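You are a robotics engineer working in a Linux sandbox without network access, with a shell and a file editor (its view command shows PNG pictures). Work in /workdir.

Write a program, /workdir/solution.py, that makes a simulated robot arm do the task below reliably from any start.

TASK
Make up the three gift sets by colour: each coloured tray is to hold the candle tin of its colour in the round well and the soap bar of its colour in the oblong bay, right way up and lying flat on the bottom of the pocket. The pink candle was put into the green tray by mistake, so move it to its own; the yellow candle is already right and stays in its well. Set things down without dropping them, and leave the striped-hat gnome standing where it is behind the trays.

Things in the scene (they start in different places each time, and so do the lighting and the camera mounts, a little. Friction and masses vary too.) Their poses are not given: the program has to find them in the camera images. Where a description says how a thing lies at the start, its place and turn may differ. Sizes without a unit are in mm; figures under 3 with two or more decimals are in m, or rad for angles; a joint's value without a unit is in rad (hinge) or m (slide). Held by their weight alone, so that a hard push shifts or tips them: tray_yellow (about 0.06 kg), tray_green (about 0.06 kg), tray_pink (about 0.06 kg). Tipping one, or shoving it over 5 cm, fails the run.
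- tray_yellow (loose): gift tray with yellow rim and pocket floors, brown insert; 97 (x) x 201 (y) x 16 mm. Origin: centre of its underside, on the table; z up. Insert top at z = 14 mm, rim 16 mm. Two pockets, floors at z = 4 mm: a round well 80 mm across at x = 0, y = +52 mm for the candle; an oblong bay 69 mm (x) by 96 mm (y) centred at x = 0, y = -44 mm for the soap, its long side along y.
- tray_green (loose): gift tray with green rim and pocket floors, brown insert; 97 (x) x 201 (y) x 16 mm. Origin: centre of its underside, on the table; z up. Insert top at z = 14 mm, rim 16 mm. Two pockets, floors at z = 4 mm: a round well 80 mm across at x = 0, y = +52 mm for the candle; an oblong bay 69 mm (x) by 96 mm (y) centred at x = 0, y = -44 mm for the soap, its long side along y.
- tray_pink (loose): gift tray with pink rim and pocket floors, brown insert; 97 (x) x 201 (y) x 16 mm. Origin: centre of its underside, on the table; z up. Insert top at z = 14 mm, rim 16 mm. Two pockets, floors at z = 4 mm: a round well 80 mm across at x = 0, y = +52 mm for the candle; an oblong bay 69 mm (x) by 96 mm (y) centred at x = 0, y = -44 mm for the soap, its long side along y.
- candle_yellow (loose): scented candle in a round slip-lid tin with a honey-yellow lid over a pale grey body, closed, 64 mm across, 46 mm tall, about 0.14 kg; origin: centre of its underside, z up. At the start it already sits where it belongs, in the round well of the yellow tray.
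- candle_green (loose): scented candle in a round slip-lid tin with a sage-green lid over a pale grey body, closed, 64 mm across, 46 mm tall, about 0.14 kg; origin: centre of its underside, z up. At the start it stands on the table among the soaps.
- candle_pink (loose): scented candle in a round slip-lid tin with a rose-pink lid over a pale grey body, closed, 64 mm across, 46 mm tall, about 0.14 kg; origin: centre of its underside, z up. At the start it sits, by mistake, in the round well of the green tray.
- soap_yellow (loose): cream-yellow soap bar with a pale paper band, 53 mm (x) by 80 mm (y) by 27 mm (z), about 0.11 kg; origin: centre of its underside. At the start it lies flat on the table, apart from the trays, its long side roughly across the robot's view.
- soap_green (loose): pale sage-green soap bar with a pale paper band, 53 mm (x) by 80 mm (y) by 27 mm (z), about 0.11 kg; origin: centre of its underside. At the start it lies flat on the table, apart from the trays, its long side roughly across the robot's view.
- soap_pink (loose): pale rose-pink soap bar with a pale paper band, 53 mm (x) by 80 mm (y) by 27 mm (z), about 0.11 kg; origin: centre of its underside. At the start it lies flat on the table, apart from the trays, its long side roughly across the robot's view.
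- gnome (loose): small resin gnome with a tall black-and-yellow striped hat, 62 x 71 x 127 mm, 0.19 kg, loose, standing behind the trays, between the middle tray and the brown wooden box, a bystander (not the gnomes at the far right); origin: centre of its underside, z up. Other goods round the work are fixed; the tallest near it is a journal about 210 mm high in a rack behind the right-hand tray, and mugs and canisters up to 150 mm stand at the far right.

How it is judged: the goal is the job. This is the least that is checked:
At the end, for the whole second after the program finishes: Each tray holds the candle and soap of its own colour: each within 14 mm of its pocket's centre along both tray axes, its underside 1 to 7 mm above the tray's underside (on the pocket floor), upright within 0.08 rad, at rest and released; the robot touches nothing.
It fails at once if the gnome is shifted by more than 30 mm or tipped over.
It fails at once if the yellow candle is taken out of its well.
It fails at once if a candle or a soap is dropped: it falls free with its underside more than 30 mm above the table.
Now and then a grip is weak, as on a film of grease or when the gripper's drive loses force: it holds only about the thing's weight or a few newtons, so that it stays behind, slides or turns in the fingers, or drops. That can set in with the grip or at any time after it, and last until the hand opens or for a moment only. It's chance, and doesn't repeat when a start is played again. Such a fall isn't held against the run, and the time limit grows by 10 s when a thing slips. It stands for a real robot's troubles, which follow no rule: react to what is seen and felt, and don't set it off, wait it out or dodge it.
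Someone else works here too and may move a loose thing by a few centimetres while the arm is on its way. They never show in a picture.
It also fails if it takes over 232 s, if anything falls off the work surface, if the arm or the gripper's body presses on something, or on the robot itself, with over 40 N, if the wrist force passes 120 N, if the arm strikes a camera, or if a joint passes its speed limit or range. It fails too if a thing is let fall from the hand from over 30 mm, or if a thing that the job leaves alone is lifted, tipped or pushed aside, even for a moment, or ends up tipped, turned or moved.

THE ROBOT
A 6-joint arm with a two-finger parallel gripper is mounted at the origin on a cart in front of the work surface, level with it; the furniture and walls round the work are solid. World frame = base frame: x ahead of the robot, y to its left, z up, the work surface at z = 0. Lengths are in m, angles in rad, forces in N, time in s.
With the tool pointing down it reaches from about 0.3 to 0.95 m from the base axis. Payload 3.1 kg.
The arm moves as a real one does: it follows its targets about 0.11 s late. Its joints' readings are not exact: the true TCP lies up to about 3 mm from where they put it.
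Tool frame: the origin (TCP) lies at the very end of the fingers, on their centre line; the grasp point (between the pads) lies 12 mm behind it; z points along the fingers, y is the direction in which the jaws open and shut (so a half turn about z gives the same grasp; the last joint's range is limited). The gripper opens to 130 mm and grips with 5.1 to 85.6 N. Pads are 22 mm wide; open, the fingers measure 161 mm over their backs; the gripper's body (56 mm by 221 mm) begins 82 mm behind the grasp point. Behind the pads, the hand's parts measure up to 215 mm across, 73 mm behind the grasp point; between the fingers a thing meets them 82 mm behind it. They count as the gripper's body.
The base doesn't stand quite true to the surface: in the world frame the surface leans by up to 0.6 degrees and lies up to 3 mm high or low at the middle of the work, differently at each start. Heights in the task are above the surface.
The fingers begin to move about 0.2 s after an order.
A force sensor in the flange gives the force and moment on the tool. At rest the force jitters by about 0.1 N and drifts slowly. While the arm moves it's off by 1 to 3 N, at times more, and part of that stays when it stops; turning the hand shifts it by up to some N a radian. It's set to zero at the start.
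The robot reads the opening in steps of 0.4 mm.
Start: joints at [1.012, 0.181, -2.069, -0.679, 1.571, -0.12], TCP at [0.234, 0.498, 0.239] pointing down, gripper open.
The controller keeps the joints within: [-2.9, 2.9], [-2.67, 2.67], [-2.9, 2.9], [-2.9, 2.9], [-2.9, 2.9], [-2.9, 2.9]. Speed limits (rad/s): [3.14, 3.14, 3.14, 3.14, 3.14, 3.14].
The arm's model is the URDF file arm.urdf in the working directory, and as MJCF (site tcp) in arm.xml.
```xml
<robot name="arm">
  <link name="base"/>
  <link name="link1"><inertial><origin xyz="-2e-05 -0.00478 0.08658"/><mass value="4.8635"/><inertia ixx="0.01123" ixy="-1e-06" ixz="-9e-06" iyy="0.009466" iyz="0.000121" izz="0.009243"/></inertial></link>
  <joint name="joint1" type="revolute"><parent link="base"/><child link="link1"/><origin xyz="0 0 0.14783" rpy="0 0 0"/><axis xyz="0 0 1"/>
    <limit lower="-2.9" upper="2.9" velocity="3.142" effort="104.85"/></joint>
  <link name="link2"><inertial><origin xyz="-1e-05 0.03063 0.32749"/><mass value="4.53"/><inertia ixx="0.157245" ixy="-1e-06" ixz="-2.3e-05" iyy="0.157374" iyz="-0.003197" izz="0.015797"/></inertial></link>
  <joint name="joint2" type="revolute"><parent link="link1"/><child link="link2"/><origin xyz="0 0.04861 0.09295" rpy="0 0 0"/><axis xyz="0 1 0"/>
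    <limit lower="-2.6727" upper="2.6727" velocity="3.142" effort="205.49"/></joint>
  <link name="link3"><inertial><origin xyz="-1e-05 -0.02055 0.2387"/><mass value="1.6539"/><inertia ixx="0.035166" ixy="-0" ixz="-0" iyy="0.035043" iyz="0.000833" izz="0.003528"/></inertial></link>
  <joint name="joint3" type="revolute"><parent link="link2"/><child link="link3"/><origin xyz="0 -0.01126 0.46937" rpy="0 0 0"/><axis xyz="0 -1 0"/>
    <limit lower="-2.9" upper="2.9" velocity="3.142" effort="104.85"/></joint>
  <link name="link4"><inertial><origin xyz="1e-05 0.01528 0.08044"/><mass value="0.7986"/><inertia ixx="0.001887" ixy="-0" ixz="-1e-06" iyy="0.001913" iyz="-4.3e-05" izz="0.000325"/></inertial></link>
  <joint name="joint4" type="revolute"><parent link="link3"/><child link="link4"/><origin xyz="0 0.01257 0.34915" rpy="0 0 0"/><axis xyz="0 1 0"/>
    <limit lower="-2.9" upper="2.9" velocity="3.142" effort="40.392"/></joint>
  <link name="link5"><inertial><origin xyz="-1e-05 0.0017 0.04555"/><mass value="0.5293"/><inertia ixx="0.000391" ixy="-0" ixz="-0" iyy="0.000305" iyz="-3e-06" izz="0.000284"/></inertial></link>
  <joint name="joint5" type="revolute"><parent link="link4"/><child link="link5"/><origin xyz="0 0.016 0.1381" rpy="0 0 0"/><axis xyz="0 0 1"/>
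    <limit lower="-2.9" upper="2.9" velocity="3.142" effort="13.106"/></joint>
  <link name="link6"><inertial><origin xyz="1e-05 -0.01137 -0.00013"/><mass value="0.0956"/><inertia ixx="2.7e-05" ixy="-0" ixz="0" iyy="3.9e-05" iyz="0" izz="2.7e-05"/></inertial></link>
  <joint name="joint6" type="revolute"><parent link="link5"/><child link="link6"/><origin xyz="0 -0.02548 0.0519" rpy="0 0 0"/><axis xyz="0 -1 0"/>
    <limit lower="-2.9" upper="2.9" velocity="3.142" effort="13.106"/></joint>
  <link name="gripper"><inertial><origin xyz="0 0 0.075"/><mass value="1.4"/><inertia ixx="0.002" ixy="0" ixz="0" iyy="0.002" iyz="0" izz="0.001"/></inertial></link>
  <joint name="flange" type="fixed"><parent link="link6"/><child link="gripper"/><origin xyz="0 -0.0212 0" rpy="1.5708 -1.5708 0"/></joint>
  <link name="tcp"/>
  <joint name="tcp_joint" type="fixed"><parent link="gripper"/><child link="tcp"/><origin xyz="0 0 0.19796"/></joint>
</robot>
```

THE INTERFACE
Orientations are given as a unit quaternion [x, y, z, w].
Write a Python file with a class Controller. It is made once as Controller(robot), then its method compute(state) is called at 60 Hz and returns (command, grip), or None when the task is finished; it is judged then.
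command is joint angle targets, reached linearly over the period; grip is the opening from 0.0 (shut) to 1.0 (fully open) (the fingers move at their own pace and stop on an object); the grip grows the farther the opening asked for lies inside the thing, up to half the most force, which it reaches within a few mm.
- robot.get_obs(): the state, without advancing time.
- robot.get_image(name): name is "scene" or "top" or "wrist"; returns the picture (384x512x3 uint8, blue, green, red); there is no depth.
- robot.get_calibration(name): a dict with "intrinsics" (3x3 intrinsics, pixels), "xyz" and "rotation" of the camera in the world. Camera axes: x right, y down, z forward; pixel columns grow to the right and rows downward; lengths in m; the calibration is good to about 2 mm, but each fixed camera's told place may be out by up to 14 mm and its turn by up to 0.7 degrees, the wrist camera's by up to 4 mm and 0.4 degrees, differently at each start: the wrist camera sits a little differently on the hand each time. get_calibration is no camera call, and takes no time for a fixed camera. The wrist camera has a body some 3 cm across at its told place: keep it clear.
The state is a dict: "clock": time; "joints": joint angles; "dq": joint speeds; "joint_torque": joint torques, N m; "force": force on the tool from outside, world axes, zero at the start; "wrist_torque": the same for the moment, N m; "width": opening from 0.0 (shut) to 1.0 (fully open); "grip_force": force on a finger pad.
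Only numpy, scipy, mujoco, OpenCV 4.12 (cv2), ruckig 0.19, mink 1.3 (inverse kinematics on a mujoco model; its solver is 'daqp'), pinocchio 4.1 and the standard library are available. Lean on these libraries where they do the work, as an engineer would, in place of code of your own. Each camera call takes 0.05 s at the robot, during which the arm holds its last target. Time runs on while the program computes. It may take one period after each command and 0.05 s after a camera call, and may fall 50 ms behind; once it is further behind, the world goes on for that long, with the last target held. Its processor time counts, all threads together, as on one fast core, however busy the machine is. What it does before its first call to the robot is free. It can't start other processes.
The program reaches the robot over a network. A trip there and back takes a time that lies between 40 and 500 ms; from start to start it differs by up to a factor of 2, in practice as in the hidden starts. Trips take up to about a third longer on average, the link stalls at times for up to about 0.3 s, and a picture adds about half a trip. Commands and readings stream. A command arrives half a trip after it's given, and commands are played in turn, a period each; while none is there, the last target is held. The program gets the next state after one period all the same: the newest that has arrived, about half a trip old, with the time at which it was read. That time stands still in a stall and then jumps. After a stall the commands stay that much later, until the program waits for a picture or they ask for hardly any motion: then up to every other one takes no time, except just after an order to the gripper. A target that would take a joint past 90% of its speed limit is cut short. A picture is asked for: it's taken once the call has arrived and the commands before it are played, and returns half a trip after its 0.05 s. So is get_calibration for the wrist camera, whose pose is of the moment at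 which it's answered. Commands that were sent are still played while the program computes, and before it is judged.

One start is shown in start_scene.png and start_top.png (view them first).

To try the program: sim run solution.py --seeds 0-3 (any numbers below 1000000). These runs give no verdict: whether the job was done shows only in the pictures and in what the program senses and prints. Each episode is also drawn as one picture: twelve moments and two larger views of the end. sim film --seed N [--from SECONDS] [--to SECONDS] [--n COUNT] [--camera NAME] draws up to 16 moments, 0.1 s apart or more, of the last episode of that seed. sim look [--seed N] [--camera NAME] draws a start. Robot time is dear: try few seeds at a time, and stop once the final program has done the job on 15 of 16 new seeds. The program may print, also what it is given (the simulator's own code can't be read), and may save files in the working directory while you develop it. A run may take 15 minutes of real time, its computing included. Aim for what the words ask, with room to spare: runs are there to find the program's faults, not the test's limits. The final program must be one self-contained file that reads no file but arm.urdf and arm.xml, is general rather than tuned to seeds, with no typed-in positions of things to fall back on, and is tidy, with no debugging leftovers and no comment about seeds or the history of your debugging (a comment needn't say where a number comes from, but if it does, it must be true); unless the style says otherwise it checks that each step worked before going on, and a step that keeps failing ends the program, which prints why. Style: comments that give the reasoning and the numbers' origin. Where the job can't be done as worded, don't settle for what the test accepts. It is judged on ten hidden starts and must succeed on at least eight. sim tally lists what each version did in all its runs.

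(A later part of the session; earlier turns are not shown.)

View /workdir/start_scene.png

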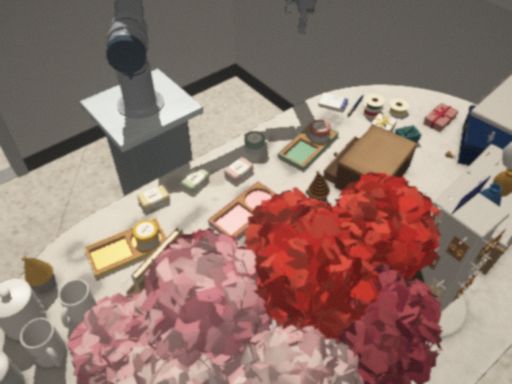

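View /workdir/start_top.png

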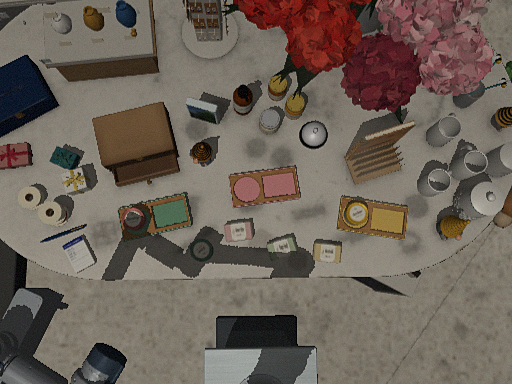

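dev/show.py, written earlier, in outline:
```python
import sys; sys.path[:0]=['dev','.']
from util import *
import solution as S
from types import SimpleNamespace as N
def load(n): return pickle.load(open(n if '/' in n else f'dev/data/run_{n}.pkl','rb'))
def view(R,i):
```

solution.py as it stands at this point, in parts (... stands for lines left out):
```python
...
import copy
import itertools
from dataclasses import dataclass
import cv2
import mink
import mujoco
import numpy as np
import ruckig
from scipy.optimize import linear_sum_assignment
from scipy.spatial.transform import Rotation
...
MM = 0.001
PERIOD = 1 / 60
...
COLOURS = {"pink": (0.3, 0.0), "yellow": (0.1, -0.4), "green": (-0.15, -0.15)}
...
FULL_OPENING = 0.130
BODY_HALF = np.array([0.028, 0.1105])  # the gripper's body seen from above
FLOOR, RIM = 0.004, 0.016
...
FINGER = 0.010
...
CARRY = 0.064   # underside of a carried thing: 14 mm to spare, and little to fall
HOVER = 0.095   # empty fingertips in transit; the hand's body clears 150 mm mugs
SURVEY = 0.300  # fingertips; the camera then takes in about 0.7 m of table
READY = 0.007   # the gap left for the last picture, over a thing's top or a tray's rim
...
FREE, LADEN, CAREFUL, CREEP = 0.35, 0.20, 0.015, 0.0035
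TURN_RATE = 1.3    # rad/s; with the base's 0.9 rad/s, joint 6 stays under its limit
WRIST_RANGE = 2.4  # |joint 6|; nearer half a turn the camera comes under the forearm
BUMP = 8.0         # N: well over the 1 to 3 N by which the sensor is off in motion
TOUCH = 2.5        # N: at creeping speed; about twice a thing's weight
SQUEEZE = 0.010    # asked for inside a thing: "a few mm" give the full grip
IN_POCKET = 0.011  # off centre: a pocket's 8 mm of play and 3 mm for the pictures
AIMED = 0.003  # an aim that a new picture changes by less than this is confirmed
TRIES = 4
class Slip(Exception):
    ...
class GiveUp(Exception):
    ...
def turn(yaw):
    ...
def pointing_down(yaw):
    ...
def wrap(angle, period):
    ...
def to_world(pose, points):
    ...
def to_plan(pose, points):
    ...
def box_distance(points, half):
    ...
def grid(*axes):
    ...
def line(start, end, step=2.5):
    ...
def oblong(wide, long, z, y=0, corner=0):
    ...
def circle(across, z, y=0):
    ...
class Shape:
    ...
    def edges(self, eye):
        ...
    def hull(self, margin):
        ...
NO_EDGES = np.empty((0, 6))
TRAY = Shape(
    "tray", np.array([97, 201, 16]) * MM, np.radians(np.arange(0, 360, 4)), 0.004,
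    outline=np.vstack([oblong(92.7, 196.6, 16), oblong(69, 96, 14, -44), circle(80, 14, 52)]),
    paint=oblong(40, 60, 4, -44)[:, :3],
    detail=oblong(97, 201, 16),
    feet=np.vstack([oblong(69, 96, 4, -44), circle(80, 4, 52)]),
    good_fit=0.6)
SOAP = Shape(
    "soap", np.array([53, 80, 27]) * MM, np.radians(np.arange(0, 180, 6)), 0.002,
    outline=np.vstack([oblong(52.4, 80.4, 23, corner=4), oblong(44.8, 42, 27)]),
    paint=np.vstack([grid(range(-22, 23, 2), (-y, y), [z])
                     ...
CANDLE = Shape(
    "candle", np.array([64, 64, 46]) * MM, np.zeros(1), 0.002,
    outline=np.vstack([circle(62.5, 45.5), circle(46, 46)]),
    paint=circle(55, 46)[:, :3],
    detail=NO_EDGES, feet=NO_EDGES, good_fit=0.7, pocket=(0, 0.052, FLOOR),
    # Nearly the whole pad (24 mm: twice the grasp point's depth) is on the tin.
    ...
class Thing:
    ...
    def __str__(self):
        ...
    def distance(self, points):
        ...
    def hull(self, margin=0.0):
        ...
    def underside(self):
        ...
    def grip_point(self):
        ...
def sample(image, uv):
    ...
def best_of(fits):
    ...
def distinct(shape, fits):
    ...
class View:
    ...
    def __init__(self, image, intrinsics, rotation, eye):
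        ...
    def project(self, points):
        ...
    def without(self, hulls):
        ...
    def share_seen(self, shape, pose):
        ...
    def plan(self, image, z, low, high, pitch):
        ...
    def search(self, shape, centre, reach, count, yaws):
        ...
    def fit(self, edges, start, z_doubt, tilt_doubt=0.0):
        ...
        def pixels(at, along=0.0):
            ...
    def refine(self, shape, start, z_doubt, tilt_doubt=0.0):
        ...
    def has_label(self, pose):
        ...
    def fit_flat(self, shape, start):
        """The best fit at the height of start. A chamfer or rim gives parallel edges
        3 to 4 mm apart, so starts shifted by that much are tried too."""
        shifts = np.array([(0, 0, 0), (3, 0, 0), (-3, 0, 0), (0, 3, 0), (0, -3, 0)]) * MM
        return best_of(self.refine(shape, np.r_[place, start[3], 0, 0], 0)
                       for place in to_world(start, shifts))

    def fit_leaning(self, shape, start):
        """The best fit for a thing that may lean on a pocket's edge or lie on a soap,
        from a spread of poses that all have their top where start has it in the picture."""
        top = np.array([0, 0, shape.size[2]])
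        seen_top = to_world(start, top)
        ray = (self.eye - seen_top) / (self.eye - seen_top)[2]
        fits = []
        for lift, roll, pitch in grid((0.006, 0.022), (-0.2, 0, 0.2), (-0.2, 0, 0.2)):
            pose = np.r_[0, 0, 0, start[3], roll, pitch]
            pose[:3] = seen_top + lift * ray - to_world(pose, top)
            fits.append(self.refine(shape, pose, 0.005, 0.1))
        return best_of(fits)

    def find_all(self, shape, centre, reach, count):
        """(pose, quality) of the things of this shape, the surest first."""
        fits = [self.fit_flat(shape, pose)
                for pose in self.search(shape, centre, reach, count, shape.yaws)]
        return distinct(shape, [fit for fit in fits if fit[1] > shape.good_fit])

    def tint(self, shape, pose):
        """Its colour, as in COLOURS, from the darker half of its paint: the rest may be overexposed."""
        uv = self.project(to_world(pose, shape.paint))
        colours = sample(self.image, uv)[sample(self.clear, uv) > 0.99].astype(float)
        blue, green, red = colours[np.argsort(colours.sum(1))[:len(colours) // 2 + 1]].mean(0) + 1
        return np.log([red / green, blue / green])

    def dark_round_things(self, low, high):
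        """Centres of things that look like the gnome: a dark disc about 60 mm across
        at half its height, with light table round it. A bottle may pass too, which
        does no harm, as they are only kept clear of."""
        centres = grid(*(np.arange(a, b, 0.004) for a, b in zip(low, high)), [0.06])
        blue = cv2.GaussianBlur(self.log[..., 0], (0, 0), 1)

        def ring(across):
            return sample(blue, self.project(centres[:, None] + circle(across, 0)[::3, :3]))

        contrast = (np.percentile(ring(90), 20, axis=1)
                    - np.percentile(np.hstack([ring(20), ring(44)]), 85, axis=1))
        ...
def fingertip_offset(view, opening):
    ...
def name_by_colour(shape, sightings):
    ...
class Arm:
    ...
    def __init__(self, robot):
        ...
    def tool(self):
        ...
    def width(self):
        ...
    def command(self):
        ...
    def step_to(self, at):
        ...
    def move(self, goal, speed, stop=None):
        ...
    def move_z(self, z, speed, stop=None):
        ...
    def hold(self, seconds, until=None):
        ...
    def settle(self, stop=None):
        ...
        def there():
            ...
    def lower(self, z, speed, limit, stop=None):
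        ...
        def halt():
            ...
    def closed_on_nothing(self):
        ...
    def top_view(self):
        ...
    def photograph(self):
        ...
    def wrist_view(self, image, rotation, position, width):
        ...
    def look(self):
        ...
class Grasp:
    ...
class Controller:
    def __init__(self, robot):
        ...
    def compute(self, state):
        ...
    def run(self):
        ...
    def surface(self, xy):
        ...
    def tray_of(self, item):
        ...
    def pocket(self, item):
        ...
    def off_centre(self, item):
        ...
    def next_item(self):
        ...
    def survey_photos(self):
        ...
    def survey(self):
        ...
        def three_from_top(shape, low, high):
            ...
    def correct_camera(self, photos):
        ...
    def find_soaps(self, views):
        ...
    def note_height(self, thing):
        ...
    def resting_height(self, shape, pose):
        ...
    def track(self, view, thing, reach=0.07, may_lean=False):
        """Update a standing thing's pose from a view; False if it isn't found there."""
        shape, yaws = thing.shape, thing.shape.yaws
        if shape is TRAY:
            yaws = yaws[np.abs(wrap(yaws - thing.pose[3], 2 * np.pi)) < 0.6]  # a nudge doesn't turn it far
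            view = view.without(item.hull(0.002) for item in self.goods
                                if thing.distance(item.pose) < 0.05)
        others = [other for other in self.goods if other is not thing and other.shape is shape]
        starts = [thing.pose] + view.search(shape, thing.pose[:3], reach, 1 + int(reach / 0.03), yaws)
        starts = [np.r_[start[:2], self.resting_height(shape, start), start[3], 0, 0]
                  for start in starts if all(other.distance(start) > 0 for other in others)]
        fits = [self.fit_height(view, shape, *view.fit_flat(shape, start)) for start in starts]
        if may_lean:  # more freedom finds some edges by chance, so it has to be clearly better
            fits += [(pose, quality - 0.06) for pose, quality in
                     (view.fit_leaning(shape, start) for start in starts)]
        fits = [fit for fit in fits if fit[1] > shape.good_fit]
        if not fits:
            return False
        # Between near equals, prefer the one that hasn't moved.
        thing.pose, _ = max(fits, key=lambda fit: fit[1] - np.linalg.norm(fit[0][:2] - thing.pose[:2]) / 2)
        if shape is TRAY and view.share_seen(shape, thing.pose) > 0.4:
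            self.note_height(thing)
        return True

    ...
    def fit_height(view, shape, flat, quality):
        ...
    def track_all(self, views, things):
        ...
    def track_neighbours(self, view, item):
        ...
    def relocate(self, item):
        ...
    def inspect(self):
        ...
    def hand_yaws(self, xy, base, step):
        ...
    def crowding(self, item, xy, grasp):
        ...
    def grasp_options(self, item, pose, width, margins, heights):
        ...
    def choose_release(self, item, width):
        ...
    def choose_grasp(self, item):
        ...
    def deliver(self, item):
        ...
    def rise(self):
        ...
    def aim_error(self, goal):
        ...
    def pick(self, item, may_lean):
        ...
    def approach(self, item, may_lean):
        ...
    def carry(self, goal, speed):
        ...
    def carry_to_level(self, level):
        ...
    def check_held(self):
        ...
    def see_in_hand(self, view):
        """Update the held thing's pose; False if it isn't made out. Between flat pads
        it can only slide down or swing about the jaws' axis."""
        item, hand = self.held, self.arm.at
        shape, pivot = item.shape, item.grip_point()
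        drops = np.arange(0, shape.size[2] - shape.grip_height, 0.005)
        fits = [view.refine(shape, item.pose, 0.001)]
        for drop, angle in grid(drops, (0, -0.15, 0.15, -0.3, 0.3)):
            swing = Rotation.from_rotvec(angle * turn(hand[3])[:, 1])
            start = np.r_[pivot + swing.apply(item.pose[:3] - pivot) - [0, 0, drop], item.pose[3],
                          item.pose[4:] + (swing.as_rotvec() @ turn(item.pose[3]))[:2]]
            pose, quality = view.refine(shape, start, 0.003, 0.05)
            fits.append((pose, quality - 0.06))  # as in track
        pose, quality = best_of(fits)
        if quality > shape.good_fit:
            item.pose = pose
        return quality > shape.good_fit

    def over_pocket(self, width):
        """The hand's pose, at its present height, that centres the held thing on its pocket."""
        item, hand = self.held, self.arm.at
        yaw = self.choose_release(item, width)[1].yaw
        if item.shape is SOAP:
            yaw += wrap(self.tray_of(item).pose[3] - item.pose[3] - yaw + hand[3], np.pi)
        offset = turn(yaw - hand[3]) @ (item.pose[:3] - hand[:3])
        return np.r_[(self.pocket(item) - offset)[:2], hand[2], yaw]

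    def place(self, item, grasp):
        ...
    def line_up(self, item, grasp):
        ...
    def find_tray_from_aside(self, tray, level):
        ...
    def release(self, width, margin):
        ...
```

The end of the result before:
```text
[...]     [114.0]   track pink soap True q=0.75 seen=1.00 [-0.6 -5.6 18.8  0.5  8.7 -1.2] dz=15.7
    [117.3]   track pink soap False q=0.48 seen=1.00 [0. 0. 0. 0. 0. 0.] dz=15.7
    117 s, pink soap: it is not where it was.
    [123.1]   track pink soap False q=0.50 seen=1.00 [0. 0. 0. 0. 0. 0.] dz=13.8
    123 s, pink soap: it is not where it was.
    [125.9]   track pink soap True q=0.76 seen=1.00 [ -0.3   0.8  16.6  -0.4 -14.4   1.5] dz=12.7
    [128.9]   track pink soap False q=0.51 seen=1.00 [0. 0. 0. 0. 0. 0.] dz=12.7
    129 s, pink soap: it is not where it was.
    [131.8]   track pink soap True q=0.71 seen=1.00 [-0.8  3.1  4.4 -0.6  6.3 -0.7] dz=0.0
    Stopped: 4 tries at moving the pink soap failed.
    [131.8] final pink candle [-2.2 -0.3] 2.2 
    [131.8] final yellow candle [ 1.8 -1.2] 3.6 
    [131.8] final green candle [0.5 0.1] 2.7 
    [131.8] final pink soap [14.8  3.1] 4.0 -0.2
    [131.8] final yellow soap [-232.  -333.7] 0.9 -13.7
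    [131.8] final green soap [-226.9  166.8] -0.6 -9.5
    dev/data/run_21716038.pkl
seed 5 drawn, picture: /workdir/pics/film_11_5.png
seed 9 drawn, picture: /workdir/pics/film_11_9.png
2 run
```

```bash
cd /workdir; python dev/show.py 21716927 105 128 15 23; cp m2.png m3.png;  python dev/show.py 21716927 105 128 62 70; python -c "
import cv2,numpy as np
cv2.imwrite('m2.png',np.vstack([cv2.imread('m3.png'),cv2.imread('m2.png')]))"; sim tally
```

View /workdir/m.png

View /workdir/m2.png

```text
version 1, dev/probe.py: 1 runs, on seeds 4; peak wrist force 2 N, highest fall 0 mm, largest shift of a thing to be left alone 0 mm
version 2, dev/rec.py: 1 runs, on seeds 4; peak wrist force 19 N, highest fall 0 mm, largest shift of a thing to be left alone 0 mm
version 3, dev/rec.py: 3 runs, on seeds 4-6; peak wrist force 19 N, highest fall 0 mm, largest shift of a thing to be left alone 0 mm
version 4, dev/rec.py: 4 runs, on seeds 5-8; peak wrist force 20 N, highest fall 0 mm, largest shift of a thing to be left alone 0 mm
version 5, dev/rec.py: 2 runs, on seeds 5,9; peak wrist force 18 N, highest fall 6 mm, largest shift of a thing to be left alone 0 mm
The program as it stands hasn't run.
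```

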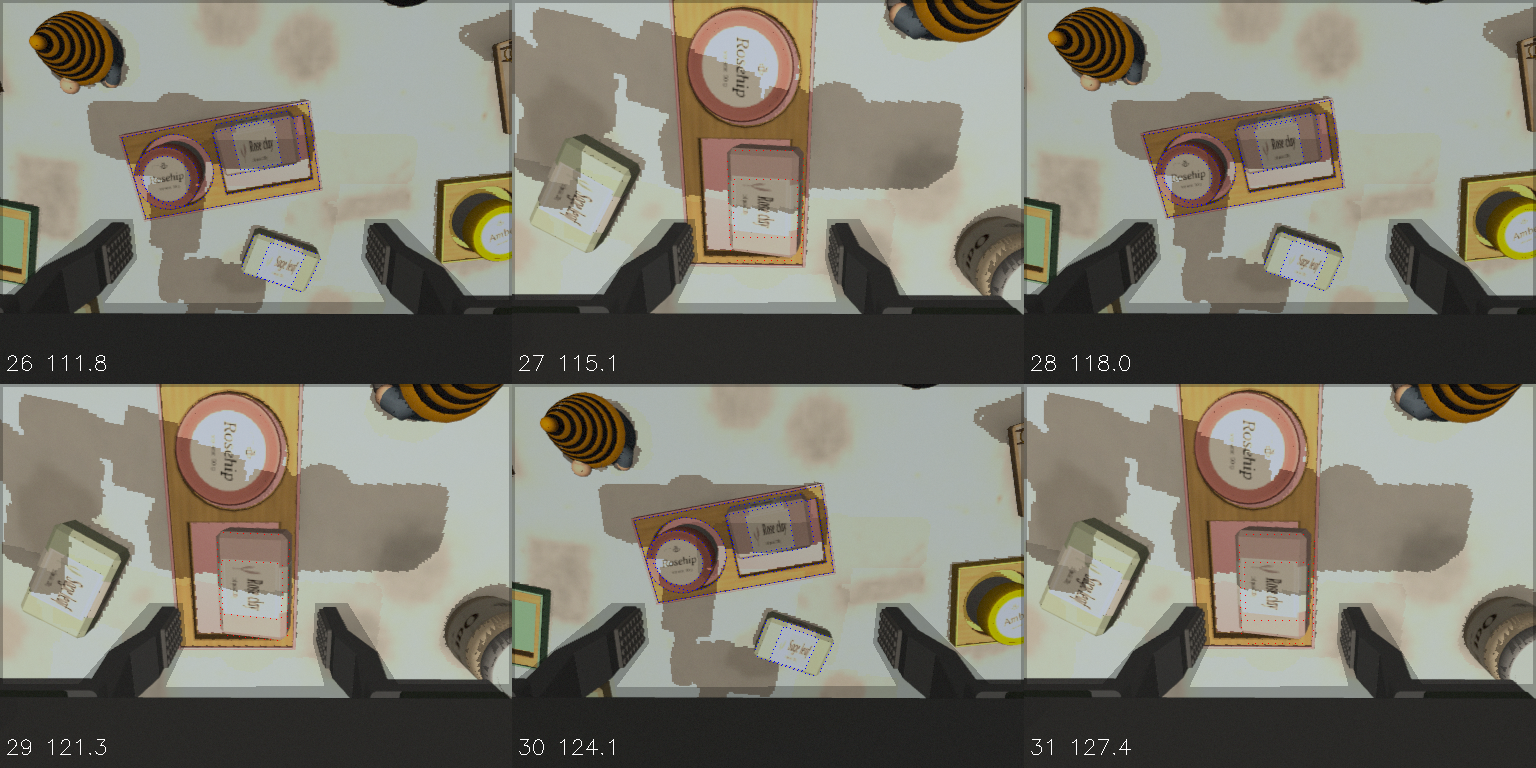

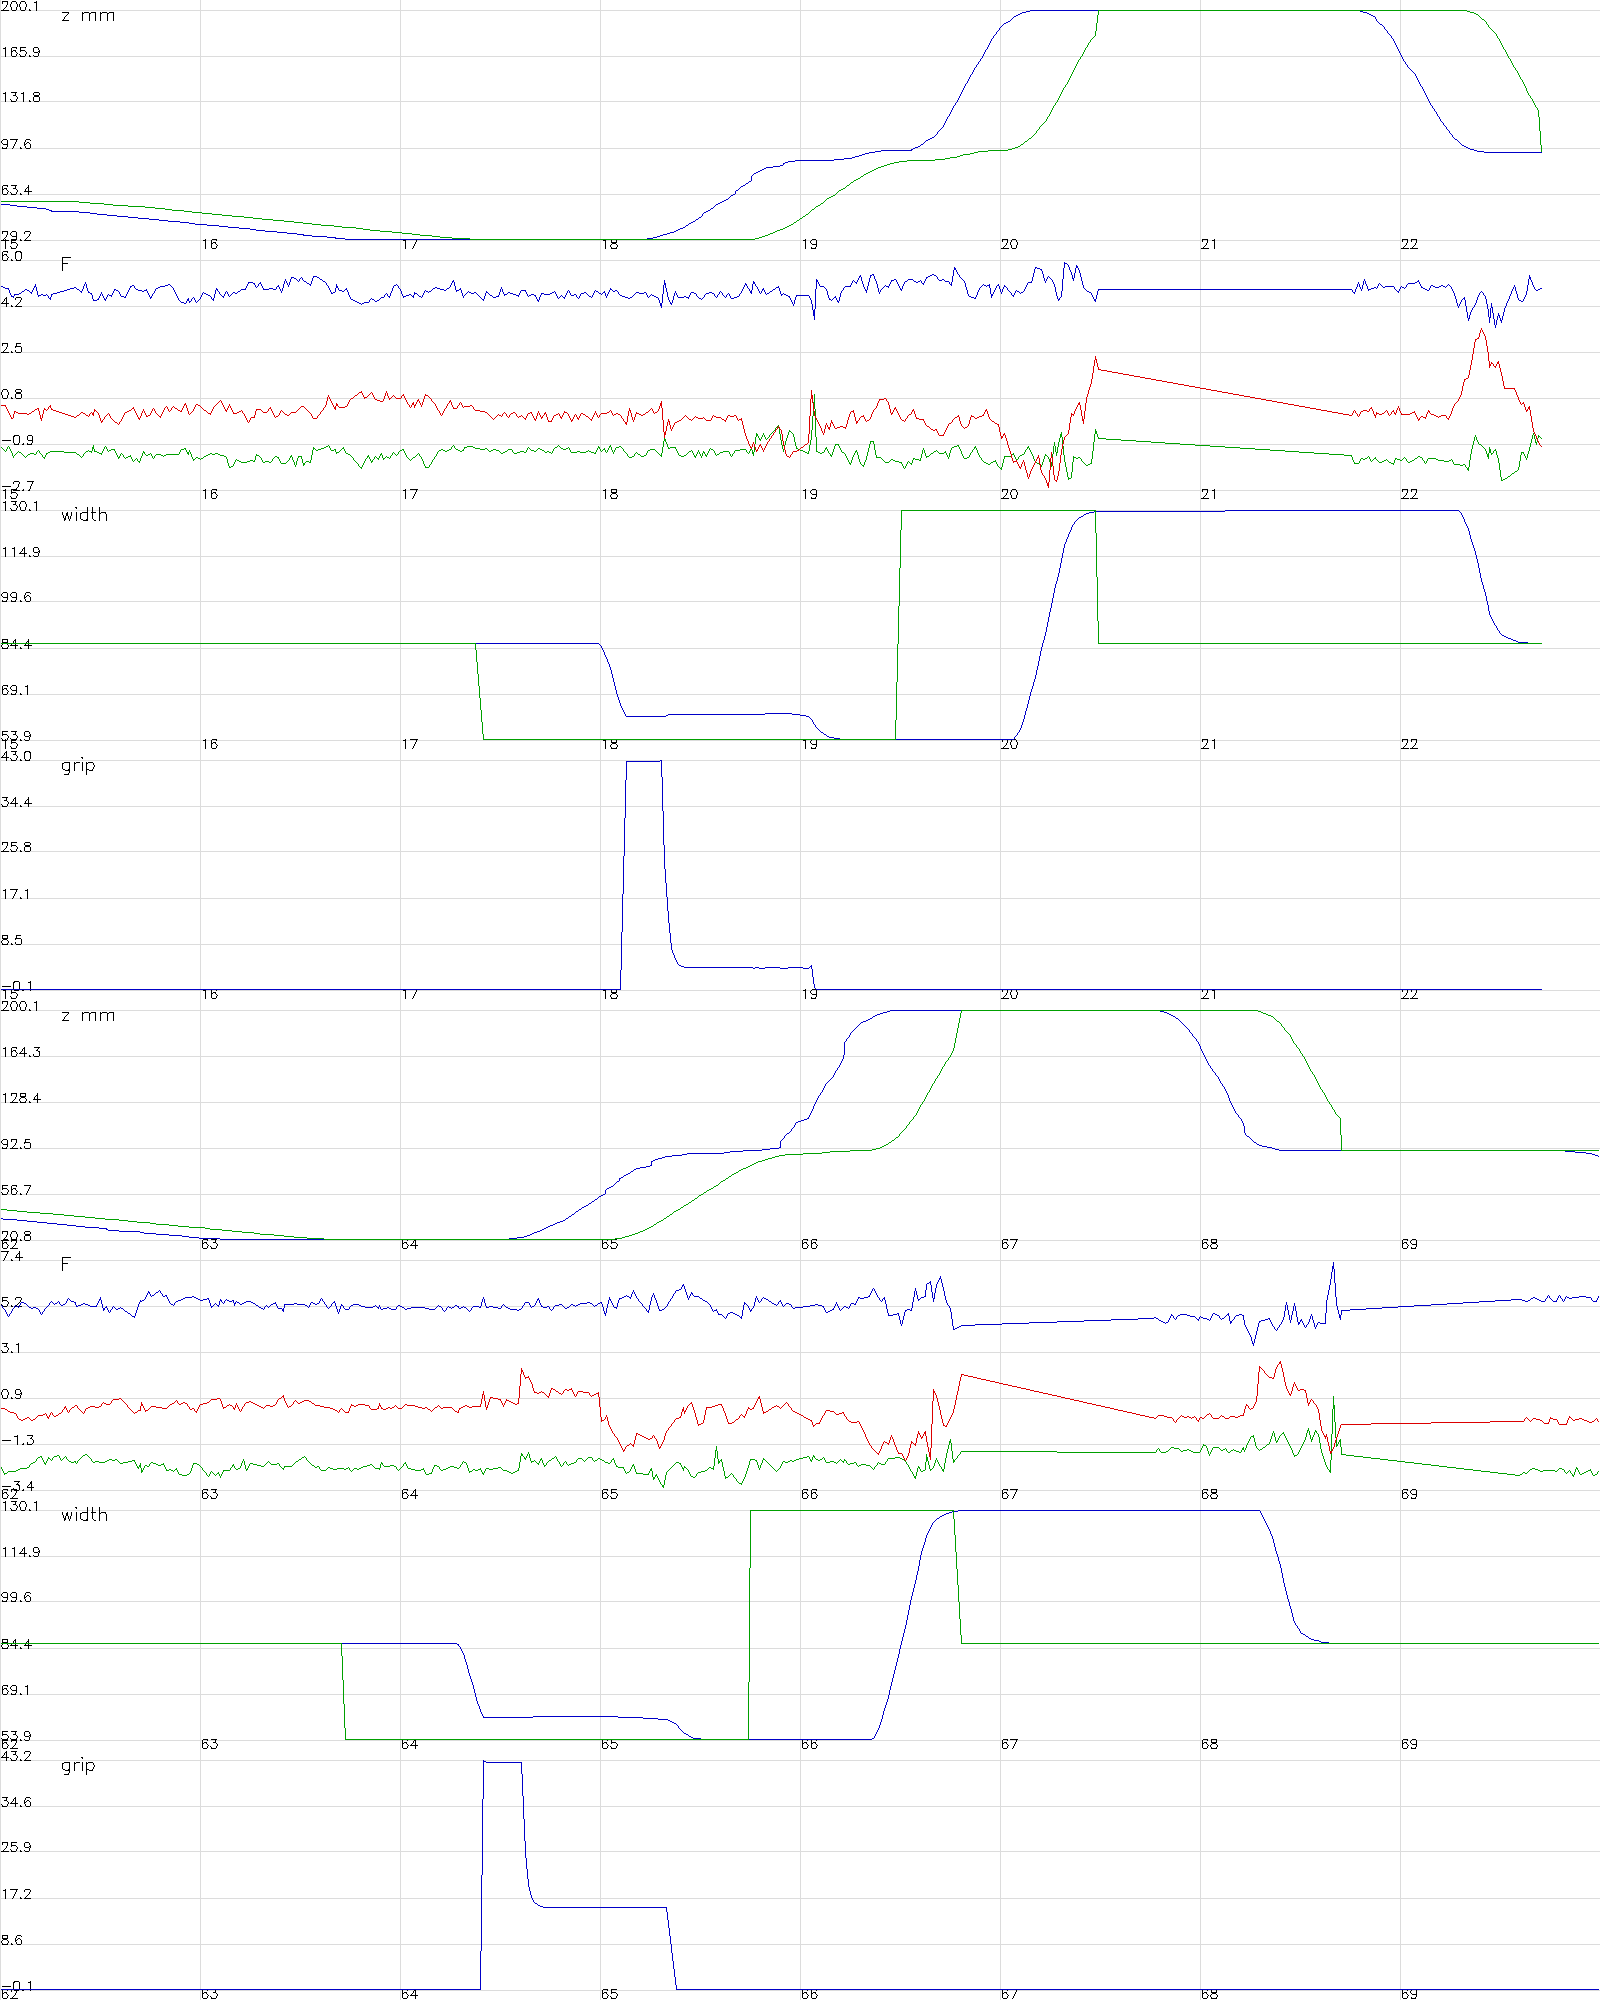

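```bash
cd /workdir; python - <<'E'
s=open('solution.py').read()
def rep(a,b):
    global s
    assert s.count(a)==1,a
    s=s.replace(a,b)
def between(a,b,new):
    global s
    i=s.index(a); j=s.index(b,i); s=s[:i]+new+s[j:]
between("    def fit_leaning","    def find_all",'''    def fit_leaning(self, shape, start):
        """The best fit for a thing that may lean on a pocket's edge or lie on a soap.

        It starts from a spread of poses whose tops are all where start's is in the
        picture. Leaning 10 mm up on one side is about 0.2 rad."""
        top = np.array([0, 0, shape.size[2]])
        seen_top = to_world(start, top)
        ray = (self.eye - seen_top) / (self.eye - seen_top)[2]
        tilts = grid((-0.2, 0, 0.2), (-0.2, 0, 0.2))
        fits = []
        for lift, tilt in [(0.006, tilt) for tilt in tilts] + [(0.013, (0, 0)), (0.027, (0, 0))]:
            pose = np.r_[0, 0, 0, start[3], tilt]
            pose[:3] = seen_top + lift * ray - to_world(pose, top)
            fits.append(self.refine(shape, pose, 0.005, 0.1))
        return self.polish(shape, best_of(fits))

    def polish(self, shape, fit):
        """Shake a six-axis fit off wrong parallel edges: shift it, raise it or tilt
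        it about its top, fit again, and keep the best for as long as that helps."""
        top = np.array([0, 0, shape.size[2]])
        shakes = np.diag([0.003, 0.003, 0.004, 0, 0.12, 0.12])[[0, 1, 2, 4, 5]]
        for _ in range(3):
            pose, fits = fit[0], []
            for shake in (*shakes, *-shakes):
                start = np.r_[0, 0, 0, pose[3:] + shake[3:]]
                start[:3] = to_world(pose, top + shake[:3]) - to_world(start, top)
                fits.append(self.refine(shape, start, 0.005, 0.1))
            if best_of(fits)[1] < fit[1] + 0.01:
                break
            fit = best_of(fits)
        return fit

''')
rep('''        if may_lean:  # more freedom finds some edges by chance, so it has to be clearly better
            fits += [(pose, quality - 0.06) for pose, quality in
                     (view.fit_leaning(shape, start) for start in starts)]
''','''        if may_lean:
            likeliest = distinct(shape, fits)[:2]
            leaning = [view.fit_leaning(shape, pose) for pose, _ in likeliest]
            leaning.append(view.polish(shape, view.refine(shape, thing.pose, 0.005, 0.1)))
            fits += [(pose, quality - FREEDOM) for pose, quality in leaning]
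''')
rep('''            pose, quality = view.refine(shape, start, 0.003, 0.05)
            fits.append((pose, quality - 0.06))  # as in track
        pose, quality = best_of(fits)
''','''            slipped.append(view.refine(shape, start, 0.003, 0.05))
        pose, quality = view.refine(shape, item.pose, 0.001)
        if quality < SURE_FIT:
            other, other_quality = view.polish(shape, best_of(slipped))
            pose, quality = best_of([(pose, quality), (other, other_quality - FREEDOM)])
''')
between('''        item, hand = self.held, self.arm.at
        shape, pivot''','''        if quality > shape.good_fit:
            item.pose = pose''','''        item, shape = self.held, self.held.shape
        pose, quality = view.refine(shape, item.pose, 0.001)
        if quality < SURE_FIT:
            pivot, jaw_axis = item.grip_point(), turn(self.arm.at[3])[:, 1]
            drops = np.arange(0, shape.size[2] - shape.grip_height, 0.005)
            fits = []
            for drop, angle in grid(drops, (0, -0.15, 0.15, -0.3, 0.3)):
                swing = Rotation.from_rotvec(angle * jaw_axis)
                start = np.r_[pivot + swing.apply(item.pose[:3] - pivot) - [0, 0, drop], item.pose[3],
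                              item.pose[4:] + (swing.as_rotvec() @ turn(item.pose[3]))[:2]]
                fits.append(view.refine(shape, start, 0.003, 0.05))
            slipped, slipped_quality = view.polish(shape, best_of(fits))
            pose, quality = best_of([(pose, quality), (slipped, slipped_quality - FREEDOM)])
''')
rep("TRIES = 4\n",'''TRIES = 4

# A fit's quality is the share of the model's visible edges that are found.
SURE_FIT = 0.85  # usual for a true fit from close by
FREEDOM = 0.06   # taken off a fit that may tilt, as it finds more edges by chance
''')
open('solution.py','w').write(s)
E
cat > dev/t_l.py <<'E'
from show import *
import time
U=np.array([1e3,1e3,1e3,57.3,57.3,57.3])
for n,nm,t0,t1 in (('21716927','soap',110,135),('21716038','soap',112,135),('21716038','candle',30,36)):
  R=load(n)
  for chain in (0,1):
    C=S.Controller.__new__(S.Controller); C.heights={}; C.lean=np.zeros(3)
    ks=[k for k,p in enumerate(R['photos']) if t0<p[0]<t1]
    tr=[f[3] for f in R['fits'] if f[1]=='tray' and f[2]=='pink' and f[0]<=ks[0]][-1]
    C.trays=[S.Thing(S.TRAY,'pink',tr)]; C.lean[2]=tr[2]; it=S.Thing(SH[nm],'pink',None); C.goods=[it]
    for k in ks:
        if not chain or k==ks[0]: it.pose=np.r_[S.to_world(tr,np.array(SH[nm].pocket))+[.01,0,0],tr[3],0,0]
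        v=view(R,k); t=time.process_time(); ok=C.track(v,it,.07,True)
        print(n,chain,k,ok,round(v.refine(SH[nm],it.pose,0)[1],2),(np.r_[S.to_plan(tr,it.grip_point())-SH[nm].pocket[:2],it.pose[2]-tr[2],it.pose[3:]]*U).round(1),round(time.process_time()-t,2))
R=load('21716038'); C=S.Controller.__new__(S.Controller)
for k,nm,c,pose,ok,q,sn in R['fits']:
    if sn<0 and 42<R['photos'][k][0]<45:
        C.held=S.Thing(SH[nm],c,pose.copy()); ph=R['photos'][k][1]; C.arm=N(at=np.r_[ph[2],np.arctan2(ph[1][1,0],ph[1][0,0])]); v=view(R,k)
        print(C.see_in_hand(v),(pose*U).round(1),(C.held.pose*U).round(1),v.refine(SH[nm],C.held.pose,0)[1])
E
python dev/t_l.py; python dev/show.py 21716038 26 56
```

View /workdir/m.png

```text
21716927 0 26 True 0.86 [ 13.8   3.8   8.1  10.3   1.  -12.3] 0.47
21716927 0 27 True 0.86 [ 14.7   4.1  10.9  10.4   0.4 -14.5] 0.41
21716927 0 28 True 0.85 [ 14.6   3.5   8.7  10.2   0.5 -12.4] 0.35
21716927 0 29 True 0.85 [ 14.    4.1   9.5  10.3   0.  -14.2] 0.32
21716927 0 30 True 0.86 [ 15.1   3.3   9.6  10.2   1.5 -12.8] 0.29
21716927 0 31 True 0.86 [ 14.    4.4  10.3  10.4   0.2 -14.8] 0.32
21716927 0 32 True 0.85 [ 15.2   3.2   9.6  10.2   1.3 -12.7] 0.27
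21716927 1 26 True 0.86 [ 13.8   3.8   8.1  10.3   1.  -12.3] 0.32
21716927 1 27 True 0.84 [ 14.8   4.3  12.1  10.4   0.2 -15.2] 0.27
21716927 1 28 True 0.85 [ 14.7   3.5  10.   10.2   0.5 -13.7] 0.23
21716927 1 29 True 0.82 [ 14.1   4.7  12.2  10.4  -0.1 -15.5] 0.33
21716927 1 30 True 0.86 [ 15.2   3.2  10.7  10.3   1.1 -13.7] 0.29
21716927 1 31 True 0.84 [ 14.    4.8  12.1  10.5  -0.2 -15.5] 0.43
21716927 1 32 True 0.85 [ 15.2   3.2  10.5  10.3   0.6 -13.5] 0.28
21716038 0 25 True 0.74 [15.4  2.4 16.   9.9 -5.8  0.7] 0.38
21716038 0 26 True 0.9 [ 11.8   4.7   8.    9.4  -0.7 -12.6] 0.38
21716038 0 27 True 0.76 [15.8  1.7 17.5 10.  -6.8  0.4] 0.38
21716038 0 28 True 0.88 [ 11.9   4.3   8.5   9.5  -0.8 -12.8] 0.37
21716038 0 29 True 0.75 [15.7  1.9 16.7 10.  -6.5  0.6] 0.39
21716038 0 30 True 0.89 [ 11.9   4.4   8.6   9.4  -0.8 -13. ] 0.37
21716038 0 31 True 0.74 [15.9  1.7 18.1  9.9 -7.2  0.7] 0.28
21716038 1 25 True 0.74 [15.4  2.4 16.   9.9 -5.8  0.7] 0.39
21716038 1 26 True 0.9 [ 11.8   4.7   8.1   9.4  -0.7 -12.9] 0.42
21716038 1 27 True 0.81 [ 12.5   2.3   9.9   9.    0.6 -11.4] 0.3
21716038 1 28 True 0.88 [ 11.9   4.3   8.6   9.5  -0.9 -12.8] 0.29
21716038 1 29 True 0.82 [ 12.5   2.4   9.9   9.    0.7 -11.6] 0.3
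21716038 1 30 True 0.88 [ 11.9   4.4   8.6   9.4  -0.7 -13. ] 0.41
21716038 1 31 True 0.81 [ 12.5   2.3  10.    9.    0.5 -11.6] 0.3
21716038 0 7 True 0.94 [ 1.  -7.   7.6 -6.6 -7.  -6. ] 0.36
21716038 0 8 True 0.93 [ -1.   -6.1   6.6  -7.3 -10.8  -3.3] 0.42
21716038 0 9 True 0.92 [ -0.5  -6.5   7.5 -10.3 -10.3  -3.8] 0.44
21716038 1 7 True 0.94 [ 1.  -7.   7.6 -6.6 -7.  -6. ] 0.37
21716038 1 8 True 0.93 [ -1.   -6.1   6.6 -11.3 -10.3  -4.2] 0.32
21716038 1 9 True 0.91 [ -0.6  -6.3   7.3 -11.6 -10.1  -3.9] 0.33
True [ 469.4 -256.8   68.3  -10.2   -2.4   -6.6] [ 466.8 -261.1   68.8  -29.    -8.2   -7. ] 0.8562773100516111
True [ 469.1 -257.6   27.8  -10.2   -2.4   -6.6] [ 466.7 -261.5   28.4  -25.9   -8.6   -6.6] 0.8549897905288736
```

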